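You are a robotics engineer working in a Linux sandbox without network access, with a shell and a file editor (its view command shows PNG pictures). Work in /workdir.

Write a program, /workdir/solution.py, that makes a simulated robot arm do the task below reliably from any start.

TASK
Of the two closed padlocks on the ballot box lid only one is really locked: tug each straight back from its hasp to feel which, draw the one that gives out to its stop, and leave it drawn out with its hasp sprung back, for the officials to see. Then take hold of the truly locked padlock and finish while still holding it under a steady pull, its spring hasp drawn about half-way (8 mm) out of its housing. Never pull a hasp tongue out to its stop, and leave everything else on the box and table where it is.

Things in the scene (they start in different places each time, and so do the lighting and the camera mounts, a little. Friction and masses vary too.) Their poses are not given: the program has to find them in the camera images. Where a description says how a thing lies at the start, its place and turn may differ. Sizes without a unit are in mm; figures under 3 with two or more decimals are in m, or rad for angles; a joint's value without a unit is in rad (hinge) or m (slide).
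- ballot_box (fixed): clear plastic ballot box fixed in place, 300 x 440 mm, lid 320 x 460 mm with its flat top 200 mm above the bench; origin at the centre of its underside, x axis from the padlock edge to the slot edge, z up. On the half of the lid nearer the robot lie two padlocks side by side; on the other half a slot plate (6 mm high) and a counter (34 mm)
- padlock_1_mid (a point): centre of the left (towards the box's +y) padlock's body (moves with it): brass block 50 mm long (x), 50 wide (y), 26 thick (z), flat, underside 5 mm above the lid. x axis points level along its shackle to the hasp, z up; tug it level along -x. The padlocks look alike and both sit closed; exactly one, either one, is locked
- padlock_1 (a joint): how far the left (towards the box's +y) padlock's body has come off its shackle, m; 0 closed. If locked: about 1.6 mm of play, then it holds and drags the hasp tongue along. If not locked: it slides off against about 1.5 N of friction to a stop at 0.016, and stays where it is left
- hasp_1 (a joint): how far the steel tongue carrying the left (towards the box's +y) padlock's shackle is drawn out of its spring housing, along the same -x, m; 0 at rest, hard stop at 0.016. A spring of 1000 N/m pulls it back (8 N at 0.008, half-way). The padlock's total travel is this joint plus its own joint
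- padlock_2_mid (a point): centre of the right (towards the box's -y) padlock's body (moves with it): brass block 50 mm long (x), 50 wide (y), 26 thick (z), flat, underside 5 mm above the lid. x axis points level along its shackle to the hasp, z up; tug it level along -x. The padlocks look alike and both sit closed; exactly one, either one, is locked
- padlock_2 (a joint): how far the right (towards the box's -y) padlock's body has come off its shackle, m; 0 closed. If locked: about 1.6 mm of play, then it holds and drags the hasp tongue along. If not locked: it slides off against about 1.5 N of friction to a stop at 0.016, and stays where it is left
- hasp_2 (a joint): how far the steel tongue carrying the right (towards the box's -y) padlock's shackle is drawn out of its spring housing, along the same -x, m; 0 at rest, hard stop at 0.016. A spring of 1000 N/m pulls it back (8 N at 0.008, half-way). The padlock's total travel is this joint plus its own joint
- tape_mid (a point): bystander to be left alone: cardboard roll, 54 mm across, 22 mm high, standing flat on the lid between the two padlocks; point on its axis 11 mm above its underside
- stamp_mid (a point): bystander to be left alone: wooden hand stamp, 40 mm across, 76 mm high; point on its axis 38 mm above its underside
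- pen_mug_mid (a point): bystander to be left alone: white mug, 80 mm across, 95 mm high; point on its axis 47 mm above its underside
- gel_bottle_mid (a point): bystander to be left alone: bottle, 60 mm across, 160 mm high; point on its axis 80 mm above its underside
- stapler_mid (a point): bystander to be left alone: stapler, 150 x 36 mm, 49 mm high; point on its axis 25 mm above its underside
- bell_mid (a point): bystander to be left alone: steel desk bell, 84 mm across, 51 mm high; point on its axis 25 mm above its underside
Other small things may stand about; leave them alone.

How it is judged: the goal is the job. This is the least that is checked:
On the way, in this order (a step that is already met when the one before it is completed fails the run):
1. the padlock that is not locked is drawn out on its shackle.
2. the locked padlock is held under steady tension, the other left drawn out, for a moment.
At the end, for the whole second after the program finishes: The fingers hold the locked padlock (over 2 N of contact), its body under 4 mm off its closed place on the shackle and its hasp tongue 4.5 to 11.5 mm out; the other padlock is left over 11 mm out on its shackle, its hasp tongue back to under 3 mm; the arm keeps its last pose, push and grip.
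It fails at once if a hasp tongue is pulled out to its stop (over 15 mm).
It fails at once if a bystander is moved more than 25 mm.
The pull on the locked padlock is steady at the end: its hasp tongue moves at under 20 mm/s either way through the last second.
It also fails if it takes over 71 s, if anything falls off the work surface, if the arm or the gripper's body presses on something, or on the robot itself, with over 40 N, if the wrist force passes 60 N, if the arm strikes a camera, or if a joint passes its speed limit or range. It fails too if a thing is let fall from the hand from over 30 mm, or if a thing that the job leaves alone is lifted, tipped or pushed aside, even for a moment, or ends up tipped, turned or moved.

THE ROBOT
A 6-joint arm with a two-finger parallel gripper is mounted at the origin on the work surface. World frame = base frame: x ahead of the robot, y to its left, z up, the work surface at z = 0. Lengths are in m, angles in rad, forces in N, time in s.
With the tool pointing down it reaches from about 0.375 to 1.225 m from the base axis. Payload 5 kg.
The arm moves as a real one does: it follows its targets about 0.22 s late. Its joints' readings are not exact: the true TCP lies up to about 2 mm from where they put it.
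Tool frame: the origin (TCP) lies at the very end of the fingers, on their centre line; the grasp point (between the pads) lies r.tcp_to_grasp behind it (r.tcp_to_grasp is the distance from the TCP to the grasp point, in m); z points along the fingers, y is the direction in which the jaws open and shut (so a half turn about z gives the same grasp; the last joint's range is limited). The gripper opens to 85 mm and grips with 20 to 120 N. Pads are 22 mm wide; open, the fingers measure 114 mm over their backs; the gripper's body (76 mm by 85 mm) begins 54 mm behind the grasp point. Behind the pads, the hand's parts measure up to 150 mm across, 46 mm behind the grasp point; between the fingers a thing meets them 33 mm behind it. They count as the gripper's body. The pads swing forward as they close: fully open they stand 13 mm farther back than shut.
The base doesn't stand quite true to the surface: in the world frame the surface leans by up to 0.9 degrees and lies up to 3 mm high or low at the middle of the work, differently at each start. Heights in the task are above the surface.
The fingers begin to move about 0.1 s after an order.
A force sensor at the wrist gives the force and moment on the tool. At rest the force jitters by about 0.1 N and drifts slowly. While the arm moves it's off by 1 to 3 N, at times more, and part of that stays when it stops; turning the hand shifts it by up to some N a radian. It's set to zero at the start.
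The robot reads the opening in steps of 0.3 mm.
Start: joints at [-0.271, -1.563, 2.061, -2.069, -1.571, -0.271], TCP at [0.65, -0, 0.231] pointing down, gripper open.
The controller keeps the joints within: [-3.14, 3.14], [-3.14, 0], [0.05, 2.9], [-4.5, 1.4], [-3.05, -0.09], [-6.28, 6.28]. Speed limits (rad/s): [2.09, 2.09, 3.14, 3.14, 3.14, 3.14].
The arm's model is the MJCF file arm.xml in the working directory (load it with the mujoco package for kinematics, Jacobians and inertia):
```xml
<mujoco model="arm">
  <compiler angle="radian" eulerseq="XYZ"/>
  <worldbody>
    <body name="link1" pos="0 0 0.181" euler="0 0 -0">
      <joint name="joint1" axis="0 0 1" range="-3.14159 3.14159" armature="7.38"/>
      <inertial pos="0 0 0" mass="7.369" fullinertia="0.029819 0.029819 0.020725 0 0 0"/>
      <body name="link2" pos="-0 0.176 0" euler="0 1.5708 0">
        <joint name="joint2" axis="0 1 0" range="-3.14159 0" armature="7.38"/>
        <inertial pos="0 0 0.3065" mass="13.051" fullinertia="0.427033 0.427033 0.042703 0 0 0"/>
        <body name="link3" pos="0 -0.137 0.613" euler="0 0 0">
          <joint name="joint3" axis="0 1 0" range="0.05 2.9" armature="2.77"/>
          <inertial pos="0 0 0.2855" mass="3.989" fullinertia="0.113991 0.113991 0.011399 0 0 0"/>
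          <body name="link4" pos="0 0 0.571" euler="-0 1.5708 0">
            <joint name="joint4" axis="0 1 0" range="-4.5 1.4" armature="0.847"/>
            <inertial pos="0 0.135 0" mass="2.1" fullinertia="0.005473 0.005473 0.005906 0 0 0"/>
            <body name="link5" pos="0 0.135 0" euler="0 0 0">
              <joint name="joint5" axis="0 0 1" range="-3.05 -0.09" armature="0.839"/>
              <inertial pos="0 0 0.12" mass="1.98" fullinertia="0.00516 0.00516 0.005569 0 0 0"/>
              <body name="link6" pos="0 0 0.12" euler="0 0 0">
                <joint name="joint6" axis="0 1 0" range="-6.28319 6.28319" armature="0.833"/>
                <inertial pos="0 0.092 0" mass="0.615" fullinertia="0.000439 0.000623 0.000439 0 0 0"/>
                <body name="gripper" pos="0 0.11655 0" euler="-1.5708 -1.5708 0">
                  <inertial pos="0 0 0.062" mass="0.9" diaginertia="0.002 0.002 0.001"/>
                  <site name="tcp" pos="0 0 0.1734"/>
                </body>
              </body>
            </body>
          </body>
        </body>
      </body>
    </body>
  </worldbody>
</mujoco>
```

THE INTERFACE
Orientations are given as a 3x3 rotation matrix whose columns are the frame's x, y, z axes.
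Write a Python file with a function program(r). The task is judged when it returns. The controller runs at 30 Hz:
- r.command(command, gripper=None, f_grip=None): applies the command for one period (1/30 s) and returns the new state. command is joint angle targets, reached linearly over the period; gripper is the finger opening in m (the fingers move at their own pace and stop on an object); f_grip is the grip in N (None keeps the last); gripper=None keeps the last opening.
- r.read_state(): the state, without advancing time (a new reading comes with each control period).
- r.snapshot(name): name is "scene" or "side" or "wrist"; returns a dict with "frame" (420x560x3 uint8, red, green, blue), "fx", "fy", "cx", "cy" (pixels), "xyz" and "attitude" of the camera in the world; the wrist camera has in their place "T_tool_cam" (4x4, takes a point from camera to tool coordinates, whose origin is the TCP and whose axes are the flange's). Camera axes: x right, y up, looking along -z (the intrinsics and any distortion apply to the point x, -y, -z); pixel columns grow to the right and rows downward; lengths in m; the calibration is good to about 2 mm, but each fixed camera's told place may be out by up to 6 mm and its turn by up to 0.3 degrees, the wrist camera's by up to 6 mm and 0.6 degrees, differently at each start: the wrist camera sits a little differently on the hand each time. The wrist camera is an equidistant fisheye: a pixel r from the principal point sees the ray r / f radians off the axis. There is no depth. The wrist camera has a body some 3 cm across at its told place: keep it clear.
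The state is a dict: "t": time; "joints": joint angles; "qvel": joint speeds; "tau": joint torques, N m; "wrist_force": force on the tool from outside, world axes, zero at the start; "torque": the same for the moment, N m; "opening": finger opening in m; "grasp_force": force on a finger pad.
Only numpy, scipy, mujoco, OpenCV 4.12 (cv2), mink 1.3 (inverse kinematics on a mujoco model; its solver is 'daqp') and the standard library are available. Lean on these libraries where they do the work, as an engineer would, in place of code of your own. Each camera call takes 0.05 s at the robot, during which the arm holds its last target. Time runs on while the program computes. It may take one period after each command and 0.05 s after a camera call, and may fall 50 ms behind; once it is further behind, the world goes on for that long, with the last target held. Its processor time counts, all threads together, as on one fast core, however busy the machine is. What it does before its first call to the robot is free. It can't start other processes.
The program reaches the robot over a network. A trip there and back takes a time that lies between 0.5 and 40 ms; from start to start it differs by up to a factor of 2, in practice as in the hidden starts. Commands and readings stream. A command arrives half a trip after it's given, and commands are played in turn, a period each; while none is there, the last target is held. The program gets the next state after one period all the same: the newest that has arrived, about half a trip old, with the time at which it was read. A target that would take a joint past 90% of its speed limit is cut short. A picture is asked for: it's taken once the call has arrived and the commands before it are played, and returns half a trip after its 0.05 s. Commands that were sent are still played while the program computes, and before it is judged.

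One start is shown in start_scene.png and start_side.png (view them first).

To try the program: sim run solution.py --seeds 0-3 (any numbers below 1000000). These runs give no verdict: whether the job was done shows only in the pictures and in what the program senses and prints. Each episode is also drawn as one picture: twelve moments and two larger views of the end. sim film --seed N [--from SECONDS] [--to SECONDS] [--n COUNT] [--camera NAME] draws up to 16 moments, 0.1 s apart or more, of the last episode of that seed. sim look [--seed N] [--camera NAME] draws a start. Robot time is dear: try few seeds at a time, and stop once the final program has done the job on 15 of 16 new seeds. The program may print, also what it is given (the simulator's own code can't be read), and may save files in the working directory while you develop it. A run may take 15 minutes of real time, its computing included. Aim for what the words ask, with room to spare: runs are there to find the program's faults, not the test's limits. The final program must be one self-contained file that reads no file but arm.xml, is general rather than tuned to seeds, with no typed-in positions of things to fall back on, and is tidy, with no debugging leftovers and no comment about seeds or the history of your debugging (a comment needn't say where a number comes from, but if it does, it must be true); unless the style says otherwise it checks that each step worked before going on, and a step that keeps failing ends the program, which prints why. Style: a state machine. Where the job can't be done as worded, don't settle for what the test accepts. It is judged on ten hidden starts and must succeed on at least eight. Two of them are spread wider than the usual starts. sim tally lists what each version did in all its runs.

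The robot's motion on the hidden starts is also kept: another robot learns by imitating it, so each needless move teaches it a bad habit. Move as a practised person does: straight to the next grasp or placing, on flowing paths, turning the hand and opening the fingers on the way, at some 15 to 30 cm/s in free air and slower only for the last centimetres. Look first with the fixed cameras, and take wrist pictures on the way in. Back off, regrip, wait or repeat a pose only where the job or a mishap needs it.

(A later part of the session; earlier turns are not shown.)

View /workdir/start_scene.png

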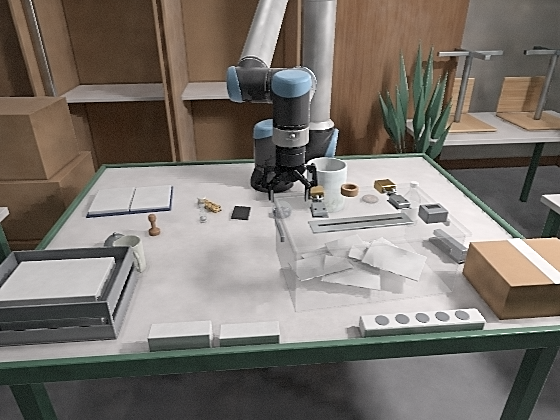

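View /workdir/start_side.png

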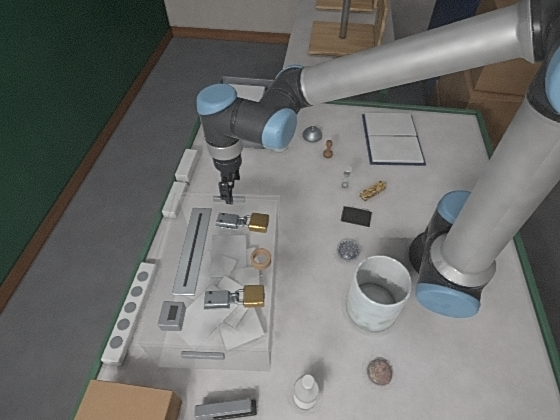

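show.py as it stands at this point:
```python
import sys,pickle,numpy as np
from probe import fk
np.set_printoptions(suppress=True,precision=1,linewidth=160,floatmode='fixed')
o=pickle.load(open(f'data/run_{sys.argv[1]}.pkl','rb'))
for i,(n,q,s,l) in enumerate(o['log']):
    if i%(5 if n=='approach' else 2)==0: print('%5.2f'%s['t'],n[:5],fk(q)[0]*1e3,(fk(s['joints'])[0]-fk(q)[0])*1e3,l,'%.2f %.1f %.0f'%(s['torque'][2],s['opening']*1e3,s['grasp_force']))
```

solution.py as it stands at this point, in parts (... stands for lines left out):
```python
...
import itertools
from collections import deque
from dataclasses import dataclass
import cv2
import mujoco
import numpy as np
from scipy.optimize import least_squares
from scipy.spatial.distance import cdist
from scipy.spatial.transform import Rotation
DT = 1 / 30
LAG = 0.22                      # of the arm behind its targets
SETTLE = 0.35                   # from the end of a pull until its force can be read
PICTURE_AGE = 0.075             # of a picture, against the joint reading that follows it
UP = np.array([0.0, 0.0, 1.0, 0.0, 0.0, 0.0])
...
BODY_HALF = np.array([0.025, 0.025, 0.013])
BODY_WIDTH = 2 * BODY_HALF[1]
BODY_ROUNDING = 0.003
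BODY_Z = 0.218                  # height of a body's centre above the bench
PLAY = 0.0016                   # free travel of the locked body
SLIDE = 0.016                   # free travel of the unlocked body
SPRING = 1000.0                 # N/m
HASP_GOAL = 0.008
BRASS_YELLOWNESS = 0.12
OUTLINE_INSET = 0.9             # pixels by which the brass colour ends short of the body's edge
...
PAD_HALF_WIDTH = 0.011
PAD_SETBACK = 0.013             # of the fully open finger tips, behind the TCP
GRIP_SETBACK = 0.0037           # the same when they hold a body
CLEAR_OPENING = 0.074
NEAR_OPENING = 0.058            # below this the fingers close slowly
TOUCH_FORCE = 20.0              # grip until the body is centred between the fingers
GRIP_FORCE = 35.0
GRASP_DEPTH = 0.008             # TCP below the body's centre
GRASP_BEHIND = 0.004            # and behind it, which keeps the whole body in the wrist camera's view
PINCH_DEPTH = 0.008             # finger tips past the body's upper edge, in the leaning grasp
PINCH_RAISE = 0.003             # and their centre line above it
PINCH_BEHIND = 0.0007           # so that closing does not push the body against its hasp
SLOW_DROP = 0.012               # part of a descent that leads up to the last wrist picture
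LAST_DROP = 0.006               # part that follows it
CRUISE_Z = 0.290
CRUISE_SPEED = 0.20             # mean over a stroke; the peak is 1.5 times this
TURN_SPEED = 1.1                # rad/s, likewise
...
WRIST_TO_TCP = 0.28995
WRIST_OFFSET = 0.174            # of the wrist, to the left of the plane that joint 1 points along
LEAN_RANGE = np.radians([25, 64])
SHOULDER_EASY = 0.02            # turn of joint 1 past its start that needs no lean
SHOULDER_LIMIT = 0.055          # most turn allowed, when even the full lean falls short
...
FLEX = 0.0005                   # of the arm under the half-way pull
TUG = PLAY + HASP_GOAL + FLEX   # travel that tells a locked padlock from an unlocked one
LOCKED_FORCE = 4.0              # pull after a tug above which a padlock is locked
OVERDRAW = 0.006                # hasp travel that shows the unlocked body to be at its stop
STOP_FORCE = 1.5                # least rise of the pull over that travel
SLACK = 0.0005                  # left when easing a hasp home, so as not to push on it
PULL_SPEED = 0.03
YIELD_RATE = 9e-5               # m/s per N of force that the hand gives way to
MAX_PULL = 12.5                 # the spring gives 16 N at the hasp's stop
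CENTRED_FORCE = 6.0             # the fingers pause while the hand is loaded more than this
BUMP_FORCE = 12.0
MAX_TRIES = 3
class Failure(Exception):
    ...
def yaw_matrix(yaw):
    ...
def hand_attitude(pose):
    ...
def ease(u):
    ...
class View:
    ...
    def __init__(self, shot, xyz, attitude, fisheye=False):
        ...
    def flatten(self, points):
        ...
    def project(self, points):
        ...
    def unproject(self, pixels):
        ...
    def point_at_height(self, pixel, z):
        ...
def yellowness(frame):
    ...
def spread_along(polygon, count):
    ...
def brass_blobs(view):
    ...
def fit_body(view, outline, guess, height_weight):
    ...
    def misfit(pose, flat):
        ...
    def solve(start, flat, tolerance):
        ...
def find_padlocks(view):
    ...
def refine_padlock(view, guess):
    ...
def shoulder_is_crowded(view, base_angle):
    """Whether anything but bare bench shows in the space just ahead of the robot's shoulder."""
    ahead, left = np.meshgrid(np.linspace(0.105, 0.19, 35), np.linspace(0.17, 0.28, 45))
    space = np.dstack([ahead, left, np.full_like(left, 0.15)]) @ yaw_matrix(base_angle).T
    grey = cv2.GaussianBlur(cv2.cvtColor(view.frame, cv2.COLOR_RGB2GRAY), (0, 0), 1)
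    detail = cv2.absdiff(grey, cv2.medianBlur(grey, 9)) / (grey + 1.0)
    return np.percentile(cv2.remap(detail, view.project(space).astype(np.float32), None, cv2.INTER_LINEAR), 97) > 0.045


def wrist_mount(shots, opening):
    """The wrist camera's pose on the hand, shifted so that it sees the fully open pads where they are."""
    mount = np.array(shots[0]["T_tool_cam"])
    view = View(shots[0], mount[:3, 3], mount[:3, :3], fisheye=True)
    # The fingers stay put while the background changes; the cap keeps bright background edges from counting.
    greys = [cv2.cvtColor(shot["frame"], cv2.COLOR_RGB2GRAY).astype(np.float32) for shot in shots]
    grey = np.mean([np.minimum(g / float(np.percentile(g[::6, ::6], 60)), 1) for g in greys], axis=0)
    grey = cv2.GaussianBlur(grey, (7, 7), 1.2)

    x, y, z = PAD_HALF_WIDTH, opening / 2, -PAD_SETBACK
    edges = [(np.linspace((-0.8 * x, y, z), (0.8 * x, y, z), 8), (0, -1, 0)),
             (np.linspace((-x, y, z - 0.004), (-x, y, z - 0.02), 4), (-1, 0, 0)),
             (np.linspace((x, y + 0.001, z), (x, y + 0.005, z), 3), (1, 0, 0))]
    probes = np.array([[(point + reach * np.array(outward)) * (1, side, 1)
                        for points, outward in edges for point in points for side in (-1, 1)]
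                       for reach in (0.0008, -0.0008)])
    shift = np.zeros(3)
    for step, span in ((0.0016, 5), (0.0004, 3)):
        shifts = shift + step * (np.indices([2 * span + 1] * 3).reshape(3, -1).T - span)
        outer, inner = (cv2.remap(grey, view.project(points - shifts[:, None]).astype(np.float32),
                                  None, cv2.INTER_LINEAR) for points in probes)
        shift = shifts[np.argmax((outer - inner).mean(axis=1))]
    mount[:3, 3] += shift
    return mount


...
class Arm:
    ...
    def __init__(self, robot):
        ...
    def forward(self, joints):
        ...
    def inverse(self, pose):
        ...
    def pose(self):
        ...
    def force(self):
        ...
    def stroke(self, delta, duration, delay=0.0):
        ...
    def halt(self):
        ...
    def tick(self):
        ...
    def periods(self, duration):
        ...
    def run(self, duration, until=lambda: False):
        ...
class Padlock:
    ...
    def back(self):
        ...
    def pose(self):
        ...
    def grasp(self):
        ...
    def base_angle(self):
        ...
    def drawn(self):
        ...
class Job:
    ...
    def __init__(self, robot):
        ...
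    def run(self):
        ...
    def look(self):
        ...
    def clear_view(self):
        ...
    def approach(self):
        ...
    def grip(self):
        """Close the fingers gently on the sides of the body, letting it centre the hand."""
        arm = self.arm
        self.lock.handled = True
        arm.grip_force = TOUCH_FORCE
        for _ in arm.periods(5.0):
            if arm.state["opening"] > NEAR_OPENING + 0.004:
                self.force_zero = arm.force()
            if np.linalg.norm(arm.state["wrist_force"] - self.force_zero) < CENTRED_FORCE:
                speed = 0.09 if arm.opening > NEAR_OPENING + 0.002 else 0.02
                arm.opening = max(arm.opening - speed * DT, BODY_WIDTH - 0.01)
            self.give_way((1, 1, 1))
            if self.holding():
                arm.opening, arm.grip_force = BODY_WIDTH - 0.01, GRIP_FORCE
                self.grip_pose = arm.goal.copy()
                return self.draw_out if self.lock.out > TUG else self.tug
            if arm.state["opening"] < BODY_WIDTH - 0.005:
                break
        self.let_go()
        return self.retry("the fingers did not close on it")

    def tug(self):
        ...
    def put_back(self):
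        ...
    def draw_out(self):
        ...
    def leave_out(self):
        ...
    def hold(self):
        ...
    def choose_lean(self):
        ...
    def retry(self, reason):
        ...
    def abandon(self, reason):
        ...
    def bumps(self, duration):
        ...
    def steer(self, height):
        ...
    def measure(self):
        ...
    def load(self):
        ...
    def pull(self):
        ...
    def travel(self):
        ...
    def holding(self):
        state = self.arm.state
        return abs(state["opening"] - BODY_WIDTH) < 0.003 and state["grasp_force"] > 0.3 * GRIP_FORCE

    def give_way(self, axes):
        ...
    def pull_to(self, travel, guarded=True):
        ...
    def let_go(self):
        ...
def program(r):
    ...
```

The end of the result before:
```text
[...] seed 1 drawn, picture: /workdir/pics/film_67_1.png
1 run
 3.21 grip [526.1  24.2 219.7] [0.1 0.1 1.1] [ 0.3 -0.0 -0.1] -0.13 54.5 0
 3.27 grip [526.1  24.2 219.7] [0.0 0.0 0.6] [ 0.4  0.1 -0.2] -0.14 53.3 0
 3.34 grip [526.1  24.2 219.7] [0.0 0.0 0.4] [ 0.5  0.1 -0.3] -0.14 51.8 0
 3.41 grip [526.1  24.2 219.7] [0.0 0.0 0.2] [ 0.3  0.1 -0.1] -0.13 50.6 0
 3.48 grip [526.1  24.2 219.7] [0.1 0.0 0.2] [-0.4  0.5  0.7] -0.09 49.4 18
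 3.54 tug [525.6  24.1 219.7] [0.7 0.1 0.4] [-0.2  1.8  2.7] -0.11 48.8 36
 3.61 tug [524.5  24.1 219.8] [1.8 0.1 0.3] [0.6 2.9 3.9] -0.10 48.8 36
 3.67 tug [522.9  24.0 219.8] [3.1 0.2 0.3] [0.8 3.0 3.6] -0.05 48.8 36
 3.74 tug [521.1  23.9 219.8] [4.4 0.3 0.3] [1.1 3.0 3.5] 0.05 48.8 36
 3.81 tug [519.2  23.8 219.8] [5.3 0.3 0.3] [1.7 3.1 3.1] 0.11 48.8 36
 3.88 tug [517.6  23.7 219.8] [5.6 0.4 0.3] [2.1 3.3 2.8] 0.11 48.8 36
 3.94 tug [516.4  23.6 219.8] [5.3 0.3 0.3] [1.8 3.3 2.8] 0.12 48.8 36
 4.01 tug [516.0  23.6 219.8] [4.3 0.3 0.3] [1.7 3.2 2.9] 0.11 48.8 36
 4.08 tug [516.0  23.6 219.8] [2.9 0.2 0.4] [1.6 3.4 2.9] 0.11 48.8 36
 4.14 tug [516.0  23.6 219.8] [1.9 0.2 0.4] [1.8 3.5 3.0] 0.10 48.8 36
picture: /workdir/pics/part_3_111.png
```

```bash
cd /workdir; sed -i 's/^PINCH_DEPTH = 0.008 /PINCH_DEPTH = 0.0065/' solution.py; (sed "s/mount\[:3, 3\] += shift/mount[:3, 3] += shift + (0, 0.0035, 0)/" solution.py; cat devtail.py) > dev.py; sim run dev.py --seeds 112; (sed "s/mount\[:3, 3\] += shift/mount[:3, 3] += shift - (0, 0.0035, 0)/" solution.py; cat devtail.py) > dev.py; sim run dev.py --seeds 112; sim film --seed 111 --camera side --from 8 --to 10.5 --n 2; python -c "
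import cv2,numpy as np
cv2.imwrite('a.png',np.vstack([cv2.resize(cv2.imread(f'pics/part_{i}_111.png'),(1600,600)) for i in(3,4)]))"
```

View /workdir/a.png

```text
seed 112: ran (36.58 s)
  peaks (forces smoothed over 0.04 s; joint_speed as a share of its limit): {'wrist_N': 21.88, 'joint_speed': 0.52}
  printed:
    right padlock holds (11.8 N)
    left padlock: the fingers did not close on it
    left padlock: the fingers did not close on it
    left padlock: the fingers did not close on it
    left padlock: the fingers did not close on it
    stopped: too many tries at the left padlock
    done at 34.7
    key 0.39567 q1 min -0.271 lean [0, 25]
seed 112 drawn, picture: /workdir/pics/film_68_112.png
1 run
seed 112: ran (20.84 s)
  peaks (forces smoothed over 0.04 s; joint_speed as a share of its limit): {'wrist_N': 56.94, 'joint_speed': 0.52}
  printed:
    right padlock holds (5.6 N)
    left padlock gives (1.3 N)
    left padlock left 14.7 mm out
    right padlock holds (5.0 N)
    holding the right padlock at 6.8 N
    done at 18.9667
    key 0.39567 q1 min -0.271 lean [25, 0]
seed 112 drawn, picture: /workdir/pics/film_69_112.png
1 run
picture: /workdir/pics/part_4_111.png
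```

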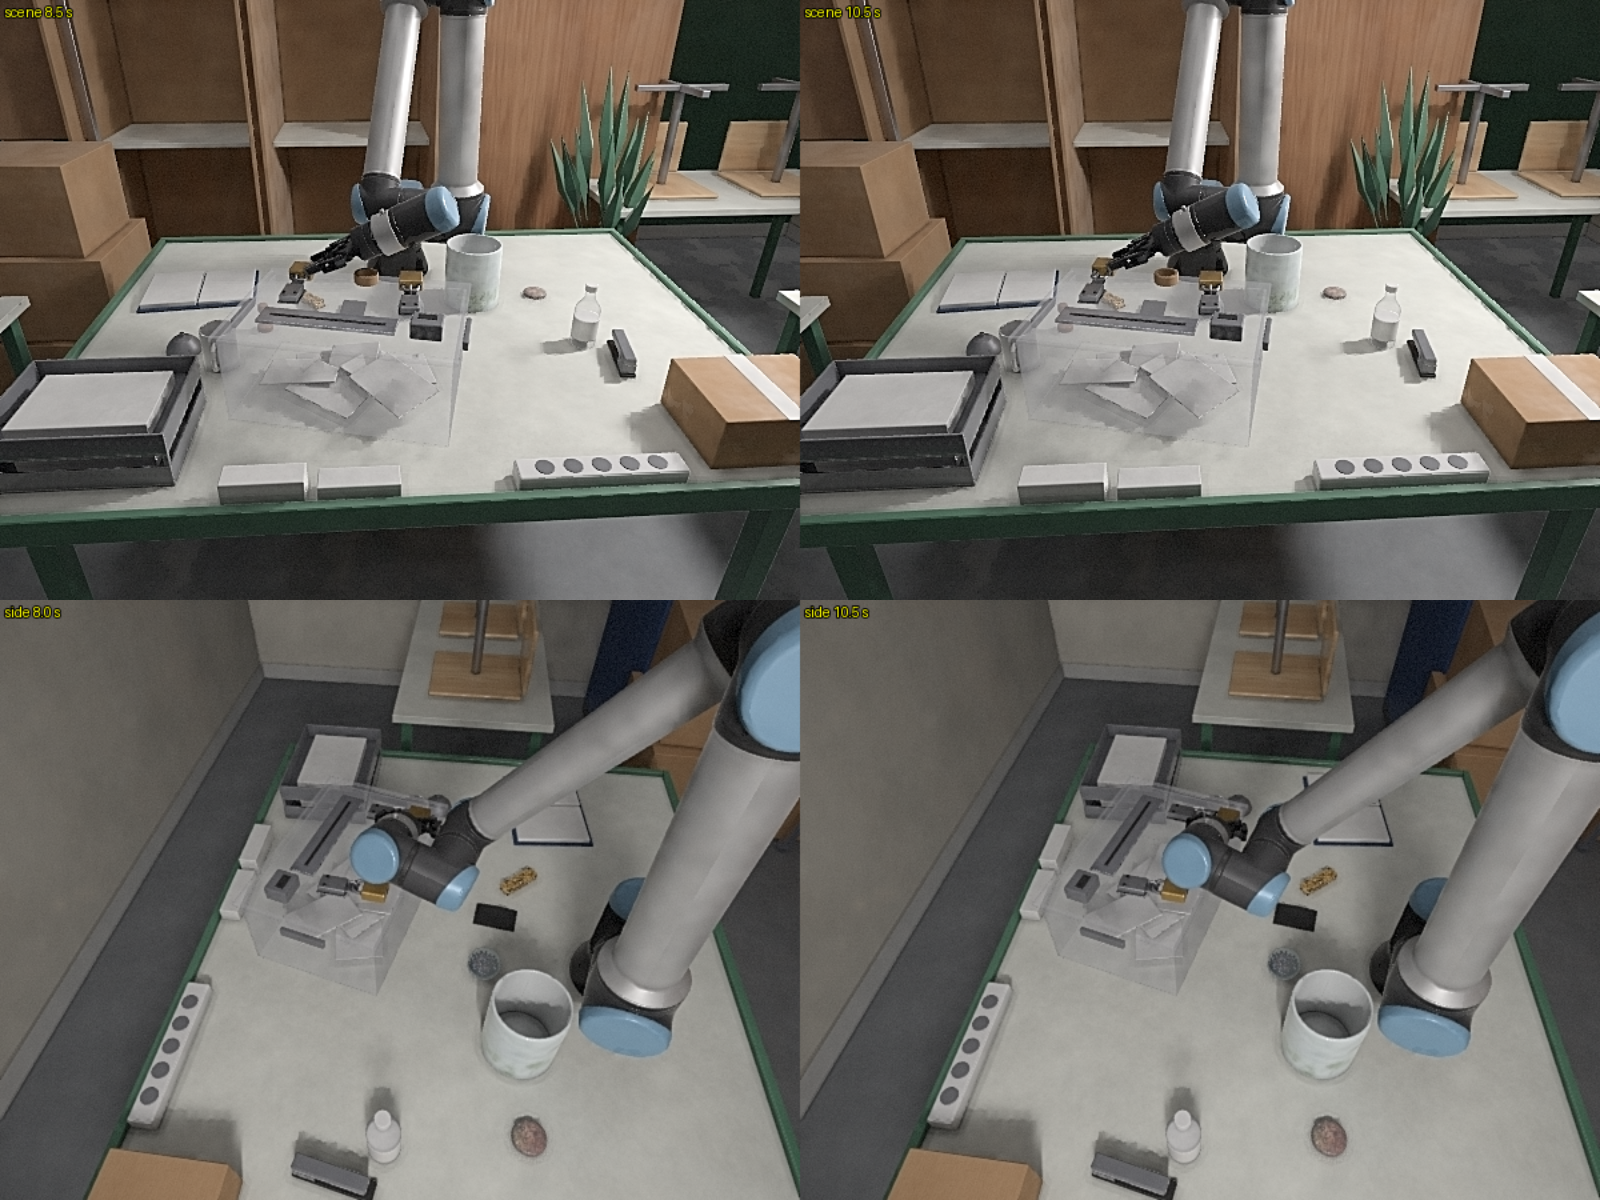

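```bash
cd /workdir; python show.py 0.39567 | grep -E "grip|tug" | awk '$(NF-1)<60' | head -95
```

```text
 3.17 grip [517.2 -39.3 223.2] [0.1 0.0 4.2] [ 0.1  0.0 -0.3] 0.10 58.0 0
 3.23 grip [517.2 -39.3 223.2] [0.0 0.0 2.6] [ 0.1  0.3 -0.6] 0.08 56.5 0
 3.30 grip [517.2 -39.3 223.2] [-0.0  0.0  1.5] [-0.2  0.7 -0.8] 0.07 55.4 0
 3.37 grip [517.2 -39.3 223.2] [-0.1  0.0  0.9] [-1.0  0.9 -0.1] -1.13 53.9 5
 3.43 grip [517.2 -39.2 223.2] [-0.3  0.0  0.5] [-6.9  2.5  5.3] -2.39 52.7 10
 3.50 tug [517.0 -39.2 223.2] [-0.4  0.1  0.2] [-16.9   5.1  13.9] -3.02 52.1 13
 3.57 tug [516.2 -39.1 223.3] [ 0.4 -0.0  0.1] [-23.1   6.8  19.5] -2.98 52.1 12
 3.63 tug [514.8 -38.9 223.5] [ 1.0 -0.1 -0.3] [-27.3   8.1  23.0] -6.02 48.2 33
 3.70 tug [513.1 -38.6 223.6] [ 2.4 -0.3 -0.2] [-37.9  11.7  31.5] -4.61 48.2 32
 3.77 tug [511.2 -38.3 223.8] [ 3.9 -0.5 -0.2] [-39.6  13.0  34.2] -2.84 48.2 32
 3.83 tug [509.5 -38.0 224.0] [ 5.0 -0.7  0.0] [-26.3   9.8  25.6] -0.59 48.0 34
 3.90 tug [508.1 -37.8 224.1] [ 5.5 -0.7  0.2] [-10.4   6.7  15.7] 0.18 48.0 35
 3.97 tug [507.2 -37.7 224.1] [ 4.9 -0.6  0.2] [-0.1  4.6  8.2] 0.20 48.0 35
 4.03 tug [507.1 -37.7 224.1] [ 3.5 -0.5  0.2] [1.9 4.2 5.5] 0.32 48.0 35
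 4.10 tug [507.1 -37.7 224.2] [ 2.4 -0.3  0.2] [2.6 3.8 4.3] 0.44 48.0 35
 4.17 tug [507.1 -37.7 224.2] [ 1.5 -0.2  0.2] [3.6 3.1 3.4] 0.52 48.0 36
 4.23 tug [507.1 -37.7 224.2] [ 1.0 -0.1  0.2] [4.4 2.9 2.8] 0.57 48.0 36
 4.30 tug [507.1 -37.6 224.2] [ 0.7 -0.1  0.3] [5.0 2.6 2.2] 0.58 48.0 36
 4.37 tug [507.1 -37.6 224.2] [ 0.6 -0.0  0.3] [5.5 2.3 1.7] 0.62 48.0 36
 8.23 grip [565.6 197.7 206.6] [0.3 0.8 3.0] [-0.1 -0.1 -0.2] 0.01 58.0 0
 8.30 grip [565.6 197.7 206.6] [0.2 0.5 1.8] [-0.1 -0.1 -0.2] -0.03 56.5 2
 8.37 grip [565.6 197.7 206.6] [0.2 0.1 1.2] [-0.3 -2.6  1.9] -0.12 55.4 4
 8.43 grip [565.5 197.7 206.7] [ 0.2 -0.3  0.9] [-1.7 -7.6  6.1] -0.24 54.2 7
 8.50 grip [565.5 197.7 206.7] [ 0.2 -0.4  0.7] [ -3.7 -12.3  10.4] -0.20 53.9 7
 8.57 grip [565.5 197.6 206.8] [ 0.3 -0.4  0.5] [ -4.1 -13.6  11.8] -0.18 53.9 6
 8.63 grip [565.5 197.5 206.8] [ 0.3 -0.4  0.5] [ -3.5 -12.6  11.0] -0.16 53.9 6
 8.70 grip [565.4 197.5 206.9] [ 0.3 -0.4  0.4] [ -3.0 -12.0  10.5] -0.15 53.9 6
 8.77 grip [565.4 197.4 206.9] [ 0.3 -0.4  0.3] [ -2.5 -11.3  10.1] -0.14 53.9 5
 8.83 grip [565.4 197.4 207.0] [ 0.3 -0.3  0.3] [ -2.2 -10.7   9.7] -0.11 53.9 5
 8.90 grip [565.4 197.3 207.0] [ 0.3 -0.3  0.3] [ -1.8 -10.0   9.2] -0.09 53.9 5
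 8.97 grip [565.4 197.3 207.0] [ 0.3 -0.3  0.3] [-1.3 -9.3  8.6] -0.08 53.9 5
 9.03 grip [565.4 197.3 207.1] [ 0.3 -0.3  0.3] [-0.8 -8.8  7.9] -0.07 53.9 4
 9.10 grip [565.4 197.2 207.1] [ 0.3 -0.3  0.3] [-0.3 -8.2  7.1] -0.06 53.9 4
 9.17 grip [565.3 197.2 207.1] [ 0.3 -0.3  0.3] [ 0.0 -7.7  6.5] -0.04 53.9 4
 9.23 grip [565.3 197.2 207.2] [ 0.3 -0.3  0.3] [ 0.1 -7.2  6.0] -0.05 53.9 3
 9.30 grip [565.3 197.1 207.2] [ 0.3 -0.3  0.3] [ 0.1 -6.7  5.7] -0.04 53.9 3
 9.37 grip [565.3 197.1 207.2] [ 0.3 -0.2  0.3] [ 0.1 -6.3  5.4] -0.04 53.9 3
 9.43 grip [565.3 197.1 207.2] [ 0.3 -0.2  0.2] [ 0.2 -6.0  5.1] -0.03 53.9 3
 9.50 grip [565.3 197.1 207.2] [ 0.3 -0.2  0.2] [ 0.2 -5.6  5.0] -0.02 53.9 3
 9.57 grip [565.3 197.0 207.3] [ 0.2 -0.2  0.2] [ 0.2 -5.2  4.7] -0.03 53.9 3
 9.63 grip [565.3 197.0 207.3] [ 0.2 -0.2  0.2] [ 0.2 -5.0  4.5] -0.02 53.9 3
 9.70 grip [565.3 197.0 207.3] [ 0.2 -0.2  0.2] [ 0.2 -4.8  4.3] -0.03 53.9 2
 9.77 grip [565.3 197.0 207.3] [ 0.2 -0.2  0.2] [ 0.2 -4.6  4.1] -0.03 53.6 2
 9.83 grip [565.3 197.0 207.3] [ 0.2 -0.2  0.2] [ 0.3 -4.4  3.9] -0.00 53.6 2
 9.90 grip [565.3 197.0 207.3] [ 0.2 -0.3  0.2] [ 0.3 -5.2  4.3] -0.07 52.7 6
 9.97 grip [565.3 196.9 207.4] [ 0.2 -0.6  0.3] [-0.2 -9.5  6.7] -0.24 51.5 9
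10.03 grip [565.2 196.9 207.4] [ 0.2 -0.7  0.3] [ -2.4 -15.3  10.4] -0.21 51.2 9
10.10 grip [565.2 196.8 207.5] [ 0.2 -0.6  0.3] [ -3.8 -17.1  11.9] -0.21 51.2 8
10.17 grip [565.2 196.7 207.5] [ 0.2 -0.6  0.2] [ -3.5 -16.3  11.2] -0.18 51.2 8
10.23 grip [565.1 196.6 207.6] [ 0.3 -0.5  0.2] [ -3.0 -15.7  10.6] -0.17 51.2 8
10.30 grip [565.1 196.5 207.6] [ 0.3 -0.5  0.2] [ -2.5 -15.0   9.9] -0.14 51.2 7
10.37 grip [565.1 196.5 207.7] [ 0.3 -0.5  0.2] [ -1.8 -14.2   9.1] -0.12 51.2 7
10.43 grip [565.1 196.4 207.7] [ 0.3 -0.4  0.2] [ -1.1 -13.3   8.3] -0.10 51.2 6
10.50 grip [565.1 196.3 207.7] [ 0.3 -0.4  0.2] [ -0.6 -12.4   7.5] -0.10 51.2 6
10.57 grip [565.0 196.3 207.8] [ 0.3 -0.4  0.2] [ -0.2 -11.6   6.7] -0.09 51.2 6
10.63 grip [565.0 196.2 207.8] [ 0.3 -0.4  0.2] [ -0.1 -10.8   6.2] -0.08 51.2 5
10.70 grip [565.0 196.2 207.8] [ 0.2 -0.4  0.2] [ -0.1 -10.1   5.7] -0.08 51.2 5
10.77 grip [565.0 196.1 207.8] [ 0.2 -0.3  0.2] [-0.0 -9.6  5.3] -0.06 51.2 5
10.83 grip [565.0 196.1 207.8] [ 0.2 -0.3  0.2] [-0.0 -9.1  4.9] -0.06 51.2 4
10.90 grip [565.0 196.1 207.9] [ 0.2 -0.3  0.2] [ 0.0 -8.5  4.7] -0.06 51.2 4
10.97 grip [565.0 196.0 207.9] [ 0.2 -0.3  0.1] [ 0.1 -8.0  4.3] -0.06 51.2 4
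11.03 grip [565.0 196.0 207.9] [ 0.2 -0.3  0.2] [ 0.1 -7.4  4.0] -0.05 51.2 4
11.10 grip [564.9 196.0 207.9] [ 0.2 -0.3  0.1] [ 0.1 -7.1  3.8] -0.05 51.2 4
11.17 grip [564.9 195.9 207.9] [ 0.2 -0.3  0.1] [ 0.1 -6.7  3.7] -0.05 51.2 3
11.23 grip [564.9 195.9 207.9] [ 0.2 -0.3  0.1] [ 0.1 -6.2  3.6] -0.04 51.2 3
11.30 grip [564.9 195.9 207.9] [ 0.2 -0.3  0.1] [ 0.2 -5.9  3.4] -0.04 51.2 3
11.37 grip [564.9 195.9 207.9] [ 0.2 -0.2  0.1] [ 0.3 -5.6  3.1] -0.04 51.2 3
11.43 grip [564.9 195.8 207.9] [ 0.1 -0.2  0.1] [ 0.3 -5.3  3.0] -0.03 51.2 3
11.50 grip [564.9 195.8 208.0] [ 0.1 -0.2  0.1] [ 0.3 -5.1  2.9] -0.04 51.2 3
11.57 grip [564.9 195.8 208.0] [ 0.1 -0.3  0.1] [ 0.3 -4.9  2.8] -0.07 50.6 4
11.63 grip [564.9 195.8 208.0] [ 0.2 -0.5  0.2] [ 0.2 -7.4  4.2] -0.12 49.7 20
11.70 tug [564.5 195.9 208.0] [ 0.7 -0.6  0.3] [ -0.1 -10.1   6.5] -0.14 49.4 36
11.77 tug [563.4 196.1 208.0] [ 1.7 -0.9  0.3] [ -0.3 -10.1   7.2] -0.13 49.4 36
11.83 tug [561.8 196.6 208.0] [ 3.0 -1.2  0.3] [-0.1 -9.8  6.7] -0.09 49.4 36
11.90 tug [560.0 197.1 208.1] [ 4.3 -1.5  0.3] [ 0.4 -9.3  6.3] -0.05 49.4 36
11.97 tug [558.3 197.5 208.1] [ 5.1 -1.8  0.3] [ 1.2 -8.4  5.6] -0.03 49.4 36
12.03 tug [556.7 198.0 208.1] [ 5.4 -1.8  0.3] [ 2.0 -7.6  4.6] -0.00 49.4 36
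12.10 tug [555.6 198.3 208.1] [ 5.1 -1.7  0.2] [ 2.3 -7.0  3.9] 0.02 49.4 36
12.17 tug [555.1 198.4 208.1] [ 4.0 -1.4  0.2] [ 2.3 -6.3  3.4] 0.02 49.4 36
12.23 tug [555.1 198.4 208.1] [ 2.7 -1.0  0.2] [ 2.0 -5.3  3.2] 0.04 49.4 36
12.30 tug [555.1 198.4 208.1] [ 1.8 -0.7  0.2] [ 1.8 -4.8  2.8] 0.06 49.4 36
12.37 tug [555.1 198.3 208.2] [ 1.1 -0.5  0.2] [ 1.6 -4.6  2.2] 0.06 49.4 36
12.43 tug [555.1 198.3 208.2] [ 0.7 -0.3  0.2] [ 1.5 -4.0  1.8] 0.08 49.4 36
12.50 tug [555.1 198.3 208.2] [ 0.5 -0.3  0.2] [ 1.4 -3.4  1.7] 0.08 49.4 36
17.17 grip [517.1 -39.4 223.2] [0.1 0.1 3.8] [ 0.2 -0.1  0.2] 0.09 58.6 0
17.23 grip [517.1 -39.4 223.2] [0.0 0.0 2.5] [ 0.2 -0.2  0.1] 0.08 57.1 0
17.30 grip [517.1 -39.4 223.2] [-0.0  0.0  1.5] [ 0.3 -0.4 -0.1] 0.08 55.9 0
17.37 grip [517.1 -39.4 223.2] [-0.0  0.0  0.9] [ 0.4 -0.4 -0.0] -0.25 54.5 1
17.43 grip [517.1 -39.4 223.2] [-0.2  0.0  0.5] [-2.5  0.4  2.0] -1.61 53.3 7
17.50 grip [517.0 -39.4 223.3] [-0.5  0.1  0.2] [-10.5   2.6   8.2] -2.81 52.1 12
17.57 tug [516.6 -39.3 223.3] [-0.2  0.1  0.0] [-19.3   5.2  15.4] -2.78 52.1 12
17.63 tug [515.5 -39.1 223.4] [ 0.9 -0.1 -0.1] [-22.6   6.3  18.6] -4.42 50.6 18
17.70 tug [513.9 -38.9 223.5] [ 1.7 -0.1 -0.3] [-31.3   9.0  25.1] -4.93 48.2 33
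17.77 tug [512.1 -38.6 223.7] [ 3.2 -0.3 -0.3] [-38.3  11.8  31.4] -3.50 48.2 32
17.83 tug [510.2 -38.3 223.9] [ 4.5 -0.5 -0.1] [-29.9  10.5  27.4] -1.45 48.2 33
```

```bash
cd /workdir; python - <<'E'
s=open('solution.py').read()
def rep(a,b):
    global s
    assert s.count(a)==1,a
    s=s.replace(a,b)
rep('''        for _ in arm.periods(5.0):
''','''        jaws = np.append(hand_attitude(arm.goal)[:, 1], (0, 0, 0))
        centred = False
        for _ in arm.periods(5.0):
''')
rep('''            if np.linalg.norm(arm.state["wrist_force"] - self.force_zero) < CENTRED_FORCE:
''','''            force = arm.state["wrist_force"] - self.force_zero
            push, gap = force @ jaws[:3], arm.state["opening"] - BODY_WIDTH + 0.001
            if not centred and abs(push) > CENTRED_FORCE / 2 and gap > 0.002:  # one finger has touched first
                arm.stroke(np.sign(push) * gap / 2 * jaws, 0.15)
                centred = True
            if np.linalg.norm(force) < CENTRED_FORCE:
''')
rep('''abs(state["opening"] - BODY_WIDTH) < 0.003 and''','''-0.004 < state["opening"] - BODY_WIDTH < 0.001 and''')
open('solution.py','w').write(s)
E
for sg in + -; do (sed "s/mount\[:3, 3\] += shift/mount[:3, 3] += shift $sg (0, 0.0035, 0)/" solution.py; cat devtail.py) > dev.py; sim run dev.py --seeds 112; done
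```

```text
seed 112: ran (18.67 s)
  peaks (forces smoothed over 0.04 s; joint_speed as a share of its limit): {'wrist_N': 19.0, 'joint_speed': 0.52}
  printed:
    right padlock holds (11.8 N)
    left padlock gives (1.9 N)
    left padlock left 14.2 mm out
    right padlock holds (11.2 N)
    holding the right padlock at 9.6 N
    done at 16.8
    key 0.39567 q1 min -0.271 lean [25, 0]
seed 112 drawn, picture: /workdir/pics/film_70_112.png
1 run
seed 112: ran (18.31 s)
  peaks (forces smoothed over 0.04 s; joint_speed as a share of its limit): {'wrist_N': 27.53, 'joint_speed': 0.52}
  printed:
    right padlock holds (8.0 N)
    left padlock gives (1.4 N)
    left padlock left 14.8 mm out
    right padlock holds (6.9 N)
    holding the right padlock at 6.9 N
    done at 16.4333
    key 0.39567 q1 min -0.271 lean [25, 0]
seed 112 drawn, picture: /workdir/pics/film_71_112.png
1 run
```

```bash
cd /workdir; python - <<'E'
s=open('solution.py').read()
a="    return np.percentile(cv2.remap(detail, view.project(space).astype(np.float32), None, cv2.INTER_LINEAR), 97) > 0.045"
assert a in s
s=s.replace(a,"    samples = cv2.remap(detail, view.project(space).astype(np.float32), None, cv2.INTER_LINEAR)\n    return np.percentile(samples, 97) > 0.045")
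s=s.replace("gently on the sides of the body,","gently on the body,")
open('solution.py','w').write(s)
E
awk 'length>120' solution.py; sed -n 1,82p solution.py; sim run solution.py --seeds 200-207 | grep -v drawn,
```

```text
"""Feel which of two padlocks is locked, draw the other out, and hold the locked one under tension.

A padlock's pose is (x, y, z, yaw). The hand's is (x, y, z, yaw, lean x, lean y), the lean being the level part
of the unit vector from the TCP to the wrist.

A padlock is normally taken from above by its sides. Reaching to the right swings the robot's shoulder forward,
so when something stands there the hand leans instead, and pinches the body's ends above the shackle.
"""
import itertools
from collections import deque
from dataclasses import dataclass

import cv2
import mujoco
import numpy as np
from scipy.optimize import least_squares
from scipy.spatial.distance import cdist
from scipy.spatial.transform import Rotation

DT = 1 / 30
LAG = 0.22                      # of the arm behind its targets
SETTLE = 0.35                   # from the end of a pull until its force can be read
PICTURE_AGE = 0.075             # of a picture, against the joint reading that follows it
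UP = np.array([0.0, 0.0, 1.0, 0.0, 0.0, 0.0])

# Padlocks and hasps
BODY_HALF = np.array([0.025, 0.025, 0.013])
BODY_WIDTH = 2 * BODY_HALF[1]
BODY_ROUNDING = 0.003
BODY_Z = 0.218                  # height of a body's centre above the bench
PLAY = 0.0016                   # free travel of the locked body
SLIDE = 0.016                   # free travel of the unlocked body
SPRING = 1000.0                 # N/m
HASP_GOAL = 0.008
BRASS_YELLOWNESS = 0.12
OUTLINE_INSET = 0.9             # pixels by which the brass colour ends short of the body's edge

# Hand
PAD_HALF_WIDTH = 0.011
PAD_SETBACK = 0.013             # of the fully open finger tips, behind the TCP
GRIP_SETBACK = 0.0037           # the same when they hold a body
CLEAR_OPENING = 0.074
NEAR_OPENING = 0.058            # below this the fingers close slowly
TOUCH_FORCE = 20.0              # grip until the body is centred between the fingers
GRIP_FORCE = 35.0
GRASP_DEPTH = 0.008             # TCP below the body's centre
GRASP_BEHIND = 0.004            # and behind it, which keeps the whole body in the wrist camera's view
PINCH_DEPTH = 0.0065            # finger tips past the body's upper edge, in the leaning grasp
PINCH_RAISE = 0.003             # and their centre line above it
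PINCH_BEHIND = 0.0007           # so that closing does not push the body against its hasp
SLOW_DROP = 0.012               # part of a descent that leads up to the last wrist picture
LAST_DROP = 0.006               # part that follows it
CRUISE_Z = 0.290
CRUISE_SPEED = 0.20             # mean over a stroke; the peak is 1.5 times this
TURN_SPEED = 1.1                # rad/s, likewise

# Keeping the shoulder back
WRIST_TO_TCP = 0.28995
WRIST_OFFSET = 0.174            # of the wrist, to the left of the plane that joint 1 points along
LEAN_RANGE = np.radians([25, 64])
SHOULDER_EASY = 0.02            # turn of joint 1 past its start that needs no lean
SHOULDER_LIMIT = 0.055          # most turn allowed, when even the full lean falls short

# Pulling
FLEX = 0.0005                   # of the arm under the half-way pull
TUG = PLAY + HASP_GOAL + FLEX   # travel that tells a locked padlock from an unlocked one
LOCKED_FORCE = 4.0              # pull after a tug above which a padlock is locked
OVERDRAW = 0.006                # hasp travel that shows the unlocked body to be at its stop
STOP_FORCE = 1.5                # least rise of the pull over that travel
SLACK = 0.0005                  # left when easing a hasp home, so as not to push on it
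PULL_SPEED = 0.03
YIELD_RATE = 9e-5               # m/s per N of force that the hand gives way to
MAX_PULL = 12.5                 # the spring gives 16 N at the hasp's stop
CENTRED_FORCE = 6.0             # the fingers pause while the hand is loaded more than this
BUMP_FORCE = 12.0
MAX_TRIES = 3


class Failure(Exception):
    """The job cannot go on."""


seed 200: ran (11.55 s)
  peaks (forces smoothed over 0.04 s; joint_speed as a share of its limit): {'wrist_N': 9.99, 'joint_speed': 0.44}
  printed:
    left padlock gives (2.2 N)
    left padlock left 16.0 mm out
    right padlock holds (7.2 N)
    holding the right padlock at 7.2 N
seed 201: ran (17.25 s)
  peaks (forces smoothed over 0.04 s; joint_speed as a share of its limit): {'wrist_N': 8.91, 'joint_speed': 0.52}
  printed:
    right padlock holds (7.7 N)
    left padlock gives (1.4 N)
    left padlock left 16.0 mm out
    right padlock holds (7.8 N)
    holding the right padlock at 7.8 N
seed 202: ran (11.93 s)
  peaks (forces smoothed over 0.04 s; joint_speed as a share of its limit): {'wrist_N': 10.6, 'joint_speed': 0.49}
  printed:
    right padlock gives (1.8 N)
    right padlock left 15.9 mm out
    left padlock holds (6.9 N)
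    holding the left padlock at 6.9 N
seed 203: ran (17.62 s)
  peaks (forces smoothed over 0.04 s; joint_speed as a share of its limit): {'wrist_N': 12.62, 'joint_speed': 0.54}
  printed:
    right padlock holds (7.9 N)
    left padlock gives (1.3 N)
    left padlock left 16.0 mm out
    right padlock holds (7.5 N)
    holding the right padlock at 7.5 N
seed 204: ran (12.42 s)
  peaks (forces smoothed over 0.04 s; joint_speed as a share of its limit): {'wrist_N': 13.07, 'joint_speed': 0.56}
  printed:
    right padlock gives (1.4 N)
    right padlock left 16.0 mm out
    left padlock holds (6.9 N)
    holding the left padlock at 6.9 N
seed 205: ran (16.56 s)
  peaks (forces smoothed over 0.04 s; joint_speed as a share of its limit): {'wrist_N': 8.37, 'joint_speed': 0.43}
  printed:
    left padlock holds (7.7 N)
    right padlock gives (1.7 N)
    right padlock left 15.9 mm out
    left padlock holds (7.5 N)
    holding the left padlock at 7.5 N
seed 206: ran (17.2 s)
  peaks (forces smoothed over 0.04 s; joint_speed as a share of its limit): {'wrist_N': 8.75, 'joint_speed': 0.5}
  printed:
    right padlock holds (7.9 N)
    left padlock gives (1.8 N)
    left padlock left 16.1 mm out
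    right padlock holds (7.8 N)
    holding the right padlock at 7.8 N
seed 207: ran (12.18 s)
  peaks (forces smoothed over 0.04 s; joint_speed as a share of its limit): {'wrist_N': 9.35, 'joint_speed': 0.52}
  printed:
    right padlock gives (1.3 N)
    right padlock left 16.0 mm out
    left padlock holds (6.9 N)
    holding the left padlock at 6.9 N
8 run
```

```bash
cd /workdir; sim run solution.py --seeds 208-215 | grep -v drawn,; sim tally | tail -1; python -c "
import cv2,numpy as np,glob
L=[];W=[]
for s in range(200,216):
    a=cv2.imread(glob.glob(f'pics/film_*_{s}.png')[0]);x,y=a[:225,:300],a[450:675,900:]
    L.append(np.hstack([cv2.resize(i[70:150,60:250],None,fx=1.6,fy=1.6) for i in(x,y,cv2.convertScaleAbs(cv2.absdiff(x,y),alpha=3))]));W.append(cv2.resize(a[675:1030,:600],(456,270)))
cv2.imwrite('a.png',np.hstack([np.vstack(L[:8]),np.vstack(L[8:])]));cv2.imwrite('b.png',np.vstack([np.hstack(W[i:i+4]) for i in range(0,16,4)]))"
```

View /workdir/a.png

View /workdir/b.png

```text
seed 208: ran (17.1 s)
  peaks (forces smoothed over 0.04 s; joint_speed as a share of its limit): {'wrist_N': 8.39, 'joint_speed': 0.53}
  printed:
    right padlock holds (8.6 N)
    left padlock gives (1.7 N)
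    left padlock left 16.2 mm out
    right padlock holds (8.0 N)
    holding the right padlock at 8.0 N
seed 209: ran (16.6 s)
  peaks (forces smoothed over 0.04 s; joint_speed as a share of its limit): {'wrist_N': 7.85, 'joint_speed': 0.26}
  printed:
    left padlock holds (7.0 N)
    right padlock gives (2.0 N)
    right padlock left 16.4 mm out
    left padlock holds (7.7 N)
    holding the left padlock at 7.7 N
seed 210: ran (16.34 s)
  peaks (forces smoothed over 0.04 s; joint_speed as a share of its limit): {'wrist_N': 9.41, 'joint_speed': 0.32}
  printed:
    left padlock holds (7.5 N)
    right padlock gives (1.5 N)
    right padlock left 15.9 mm out
    left padlock holds (7.7 N)
    holding the left padlock at 7.7 N
seed 211: ran (12.02 s)
  peaks (forces smoothed over 0.04 s; joint_speed as a share of its limit): {'wrist_N': 8.08, 'joint_speed': 0.5}
  printed:
    right padlock gives (1.5 N)
    right padlock left 16.2 mm out
    left padlock holds (7.1 N)
    holding the left padlock at 7.1 N
seed 212: ran (11.08 s)
  peaks (forces smoothed over 0.04 s; joint_speed as a share of its limit): {'wrist_N': 10.31, 'joint_speed': 0.28}
  printed:
    left padlock gives (2.0 N)
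    left padlock left 15.8 mm out
    right padlock holds (7.7 N)
    holding the right padlock at 7.7 N
seed 213: ran (16.77 s)
  peaks (forces smoothed over 0.04 s; joint_speed as a share of its limit): {'wrist_N': 8.48, 'joint_speed': 0.48}
  printed:
    right padlock holds (7.9 N)
    left padlock gives (1.6 N)
    left padlock left 15.9 mm out
    right padlock holds (8.3 N)
    holding the right padlock at 8.3 N
seed 214: ran (17.15 s)
  peaks (forces smoothed over 0.04 s; joint_speed as a share of its limit): {'wrist_N': 9.67, 'joint_speed': 0.47}
  printed:
    right padlock holds (7.4 N)
    left padlock gives (1.5 N)
    left padlock left 16.0 mm out
    right padlock holds (7.0 N)
    holding the right padlock at 7.0 N
seed 215: ran (11.48 s)
  peaks (forces smoothed over 0.04 s; joint_speed as a share of its limit): {'wrist_N': 8.44, 'joint_speed': 0.44}
  printed:
    left padlock gives (1.5 N)
    left padlock left 16.1 mm out
    right padlock holds (7.9 N)
    holding the right padlock at 7.9 N
8 run
version 21, solution.py as it stands: 16 runs, on seeds 200-215; peak wrist force 13 N, highest fall 0 mm, largest shift of a thing to be left alone 16 mm
```

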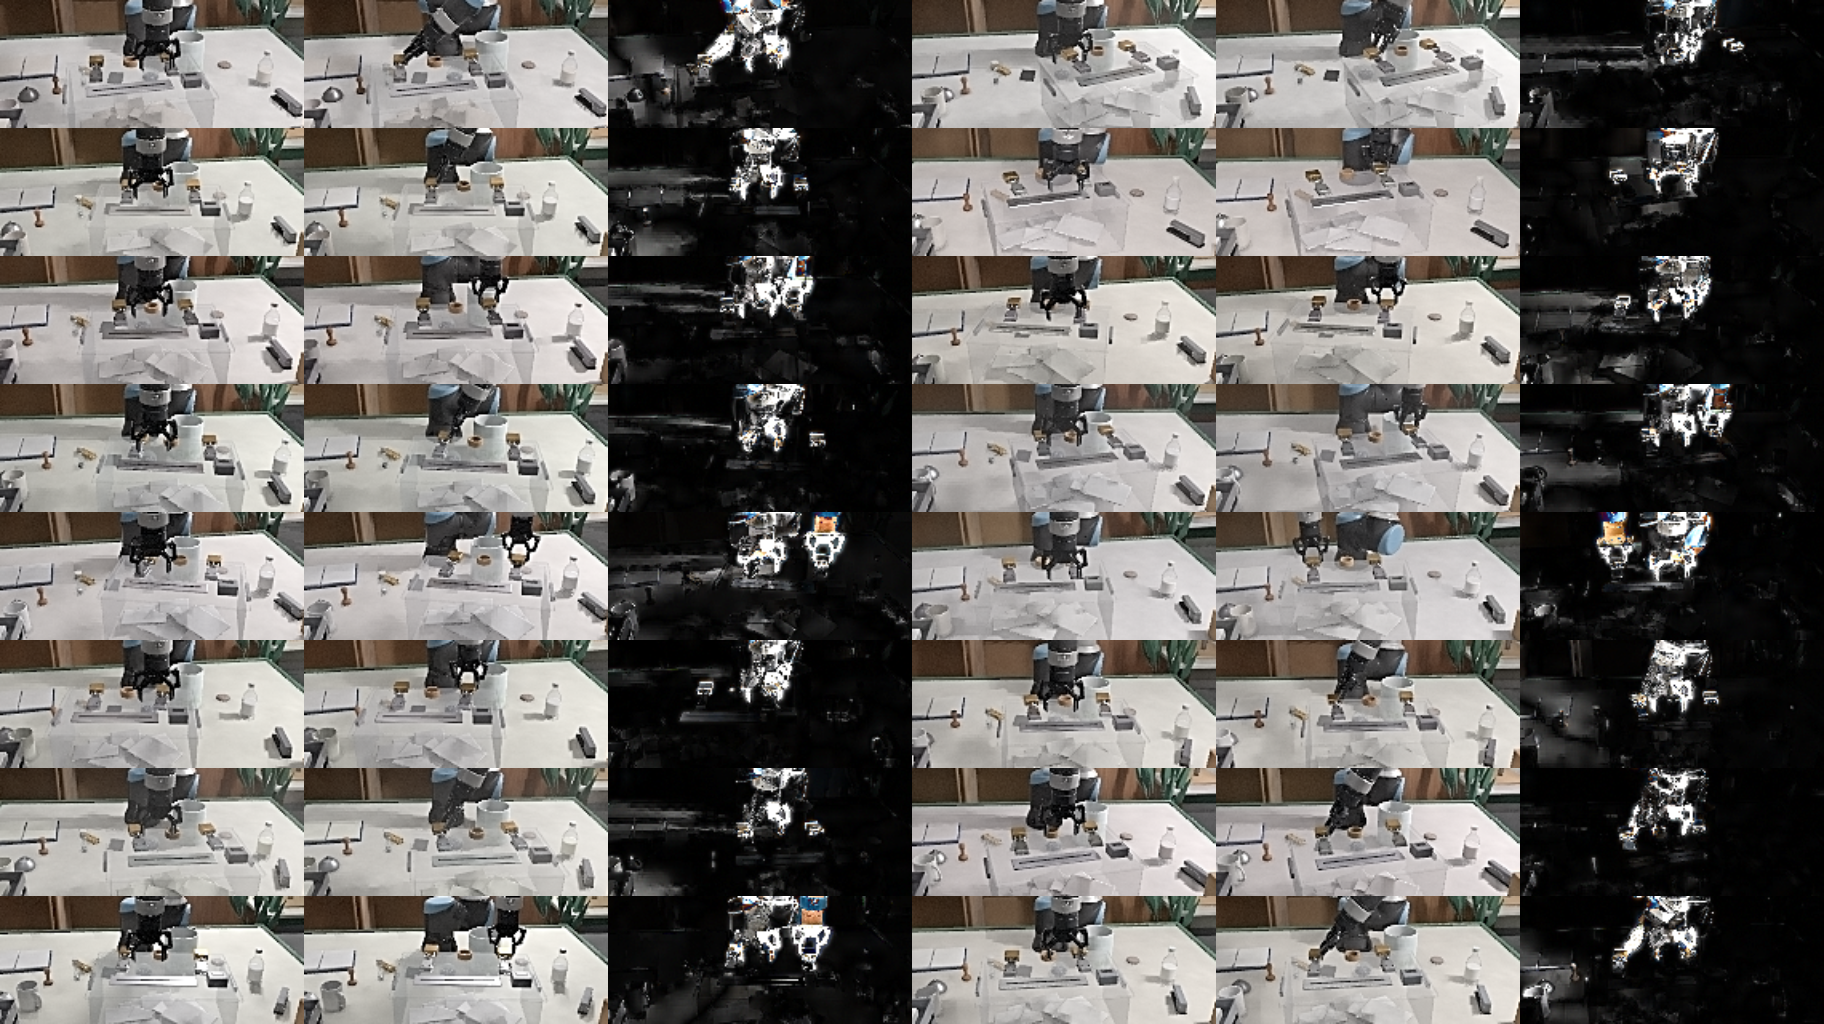

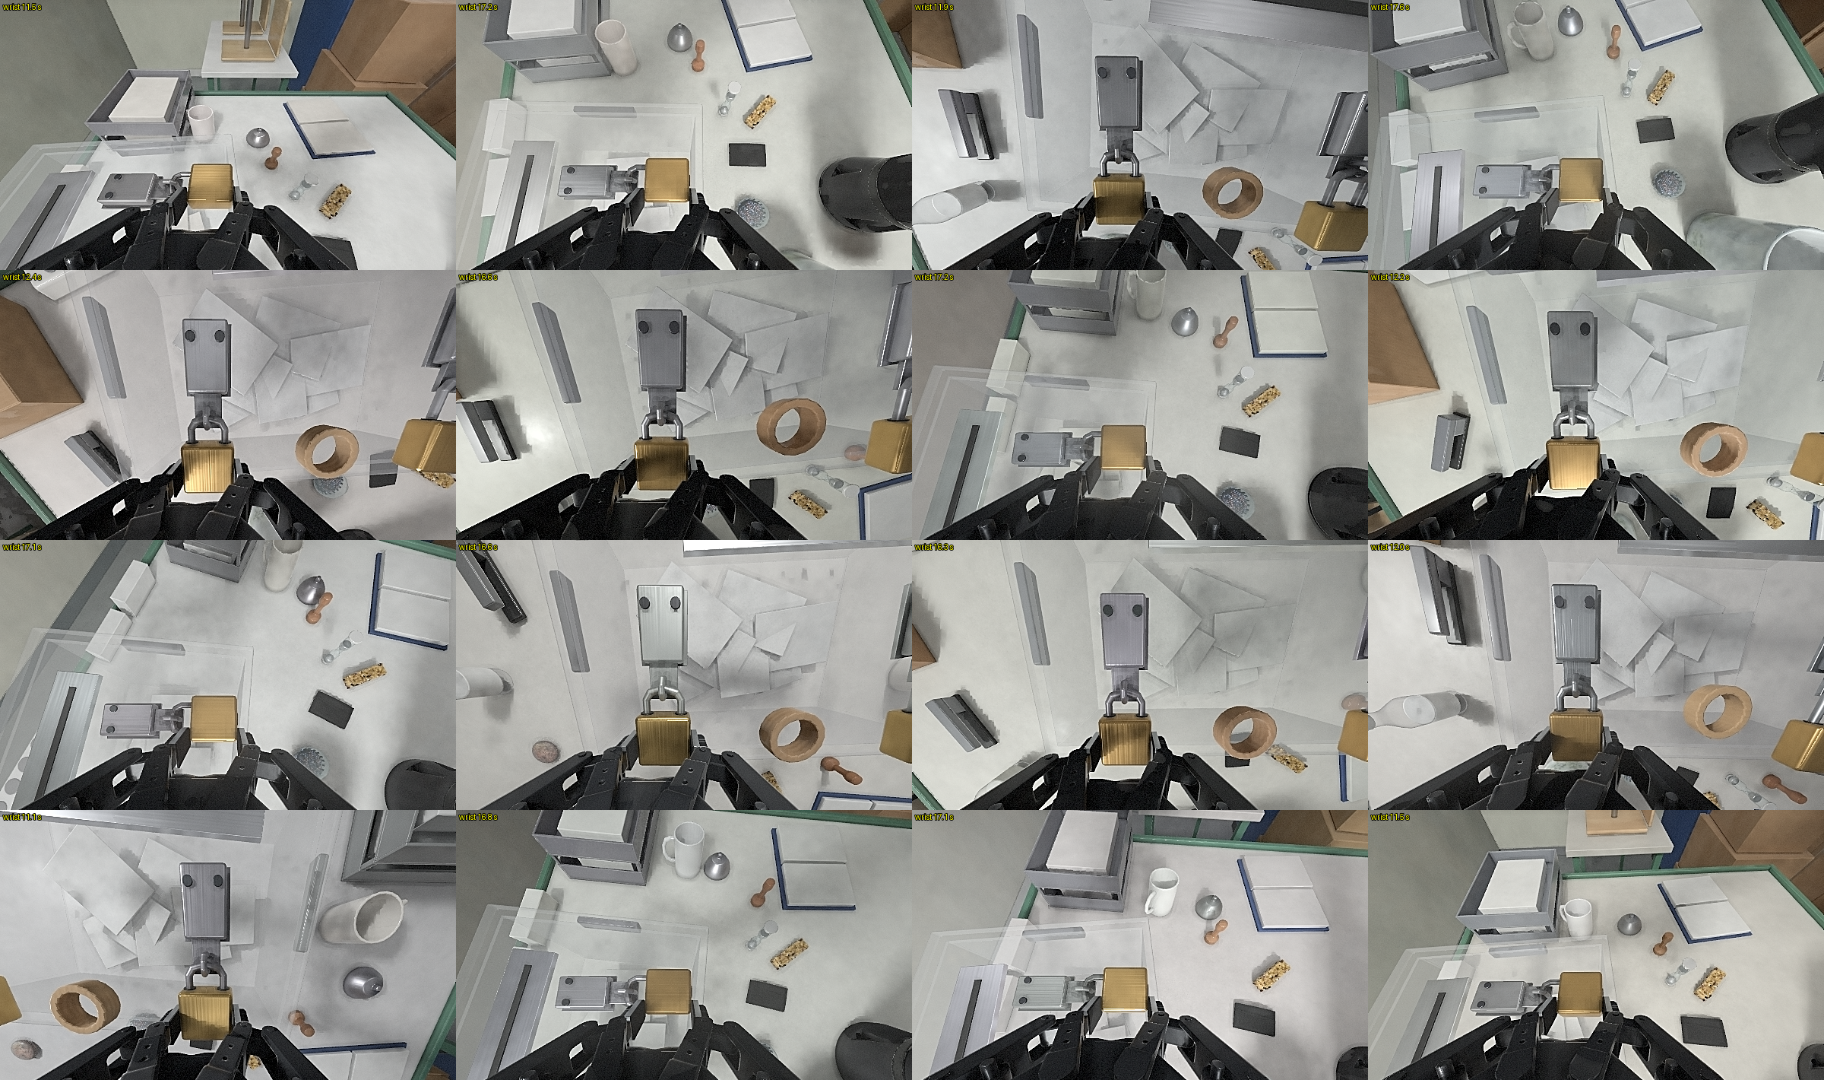

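```bash
cd /workdir; rm -rf data __pycache__ a.png b.png o.txt m[1-4].py t[1-7].py dev.py devtail.py grab.py probe.py show.py turn.py v7.py; ls; sim tally | tail -1
```

```text
arm.xml
pics
solution.py
start_scene.png
start_side.png
version 21, solution.py as it stands: 16 runs, on seeds 200-215; peak wrist force 13 N, highest fall 0 mm, largest shift of a thing to be left alone 16 mm
```

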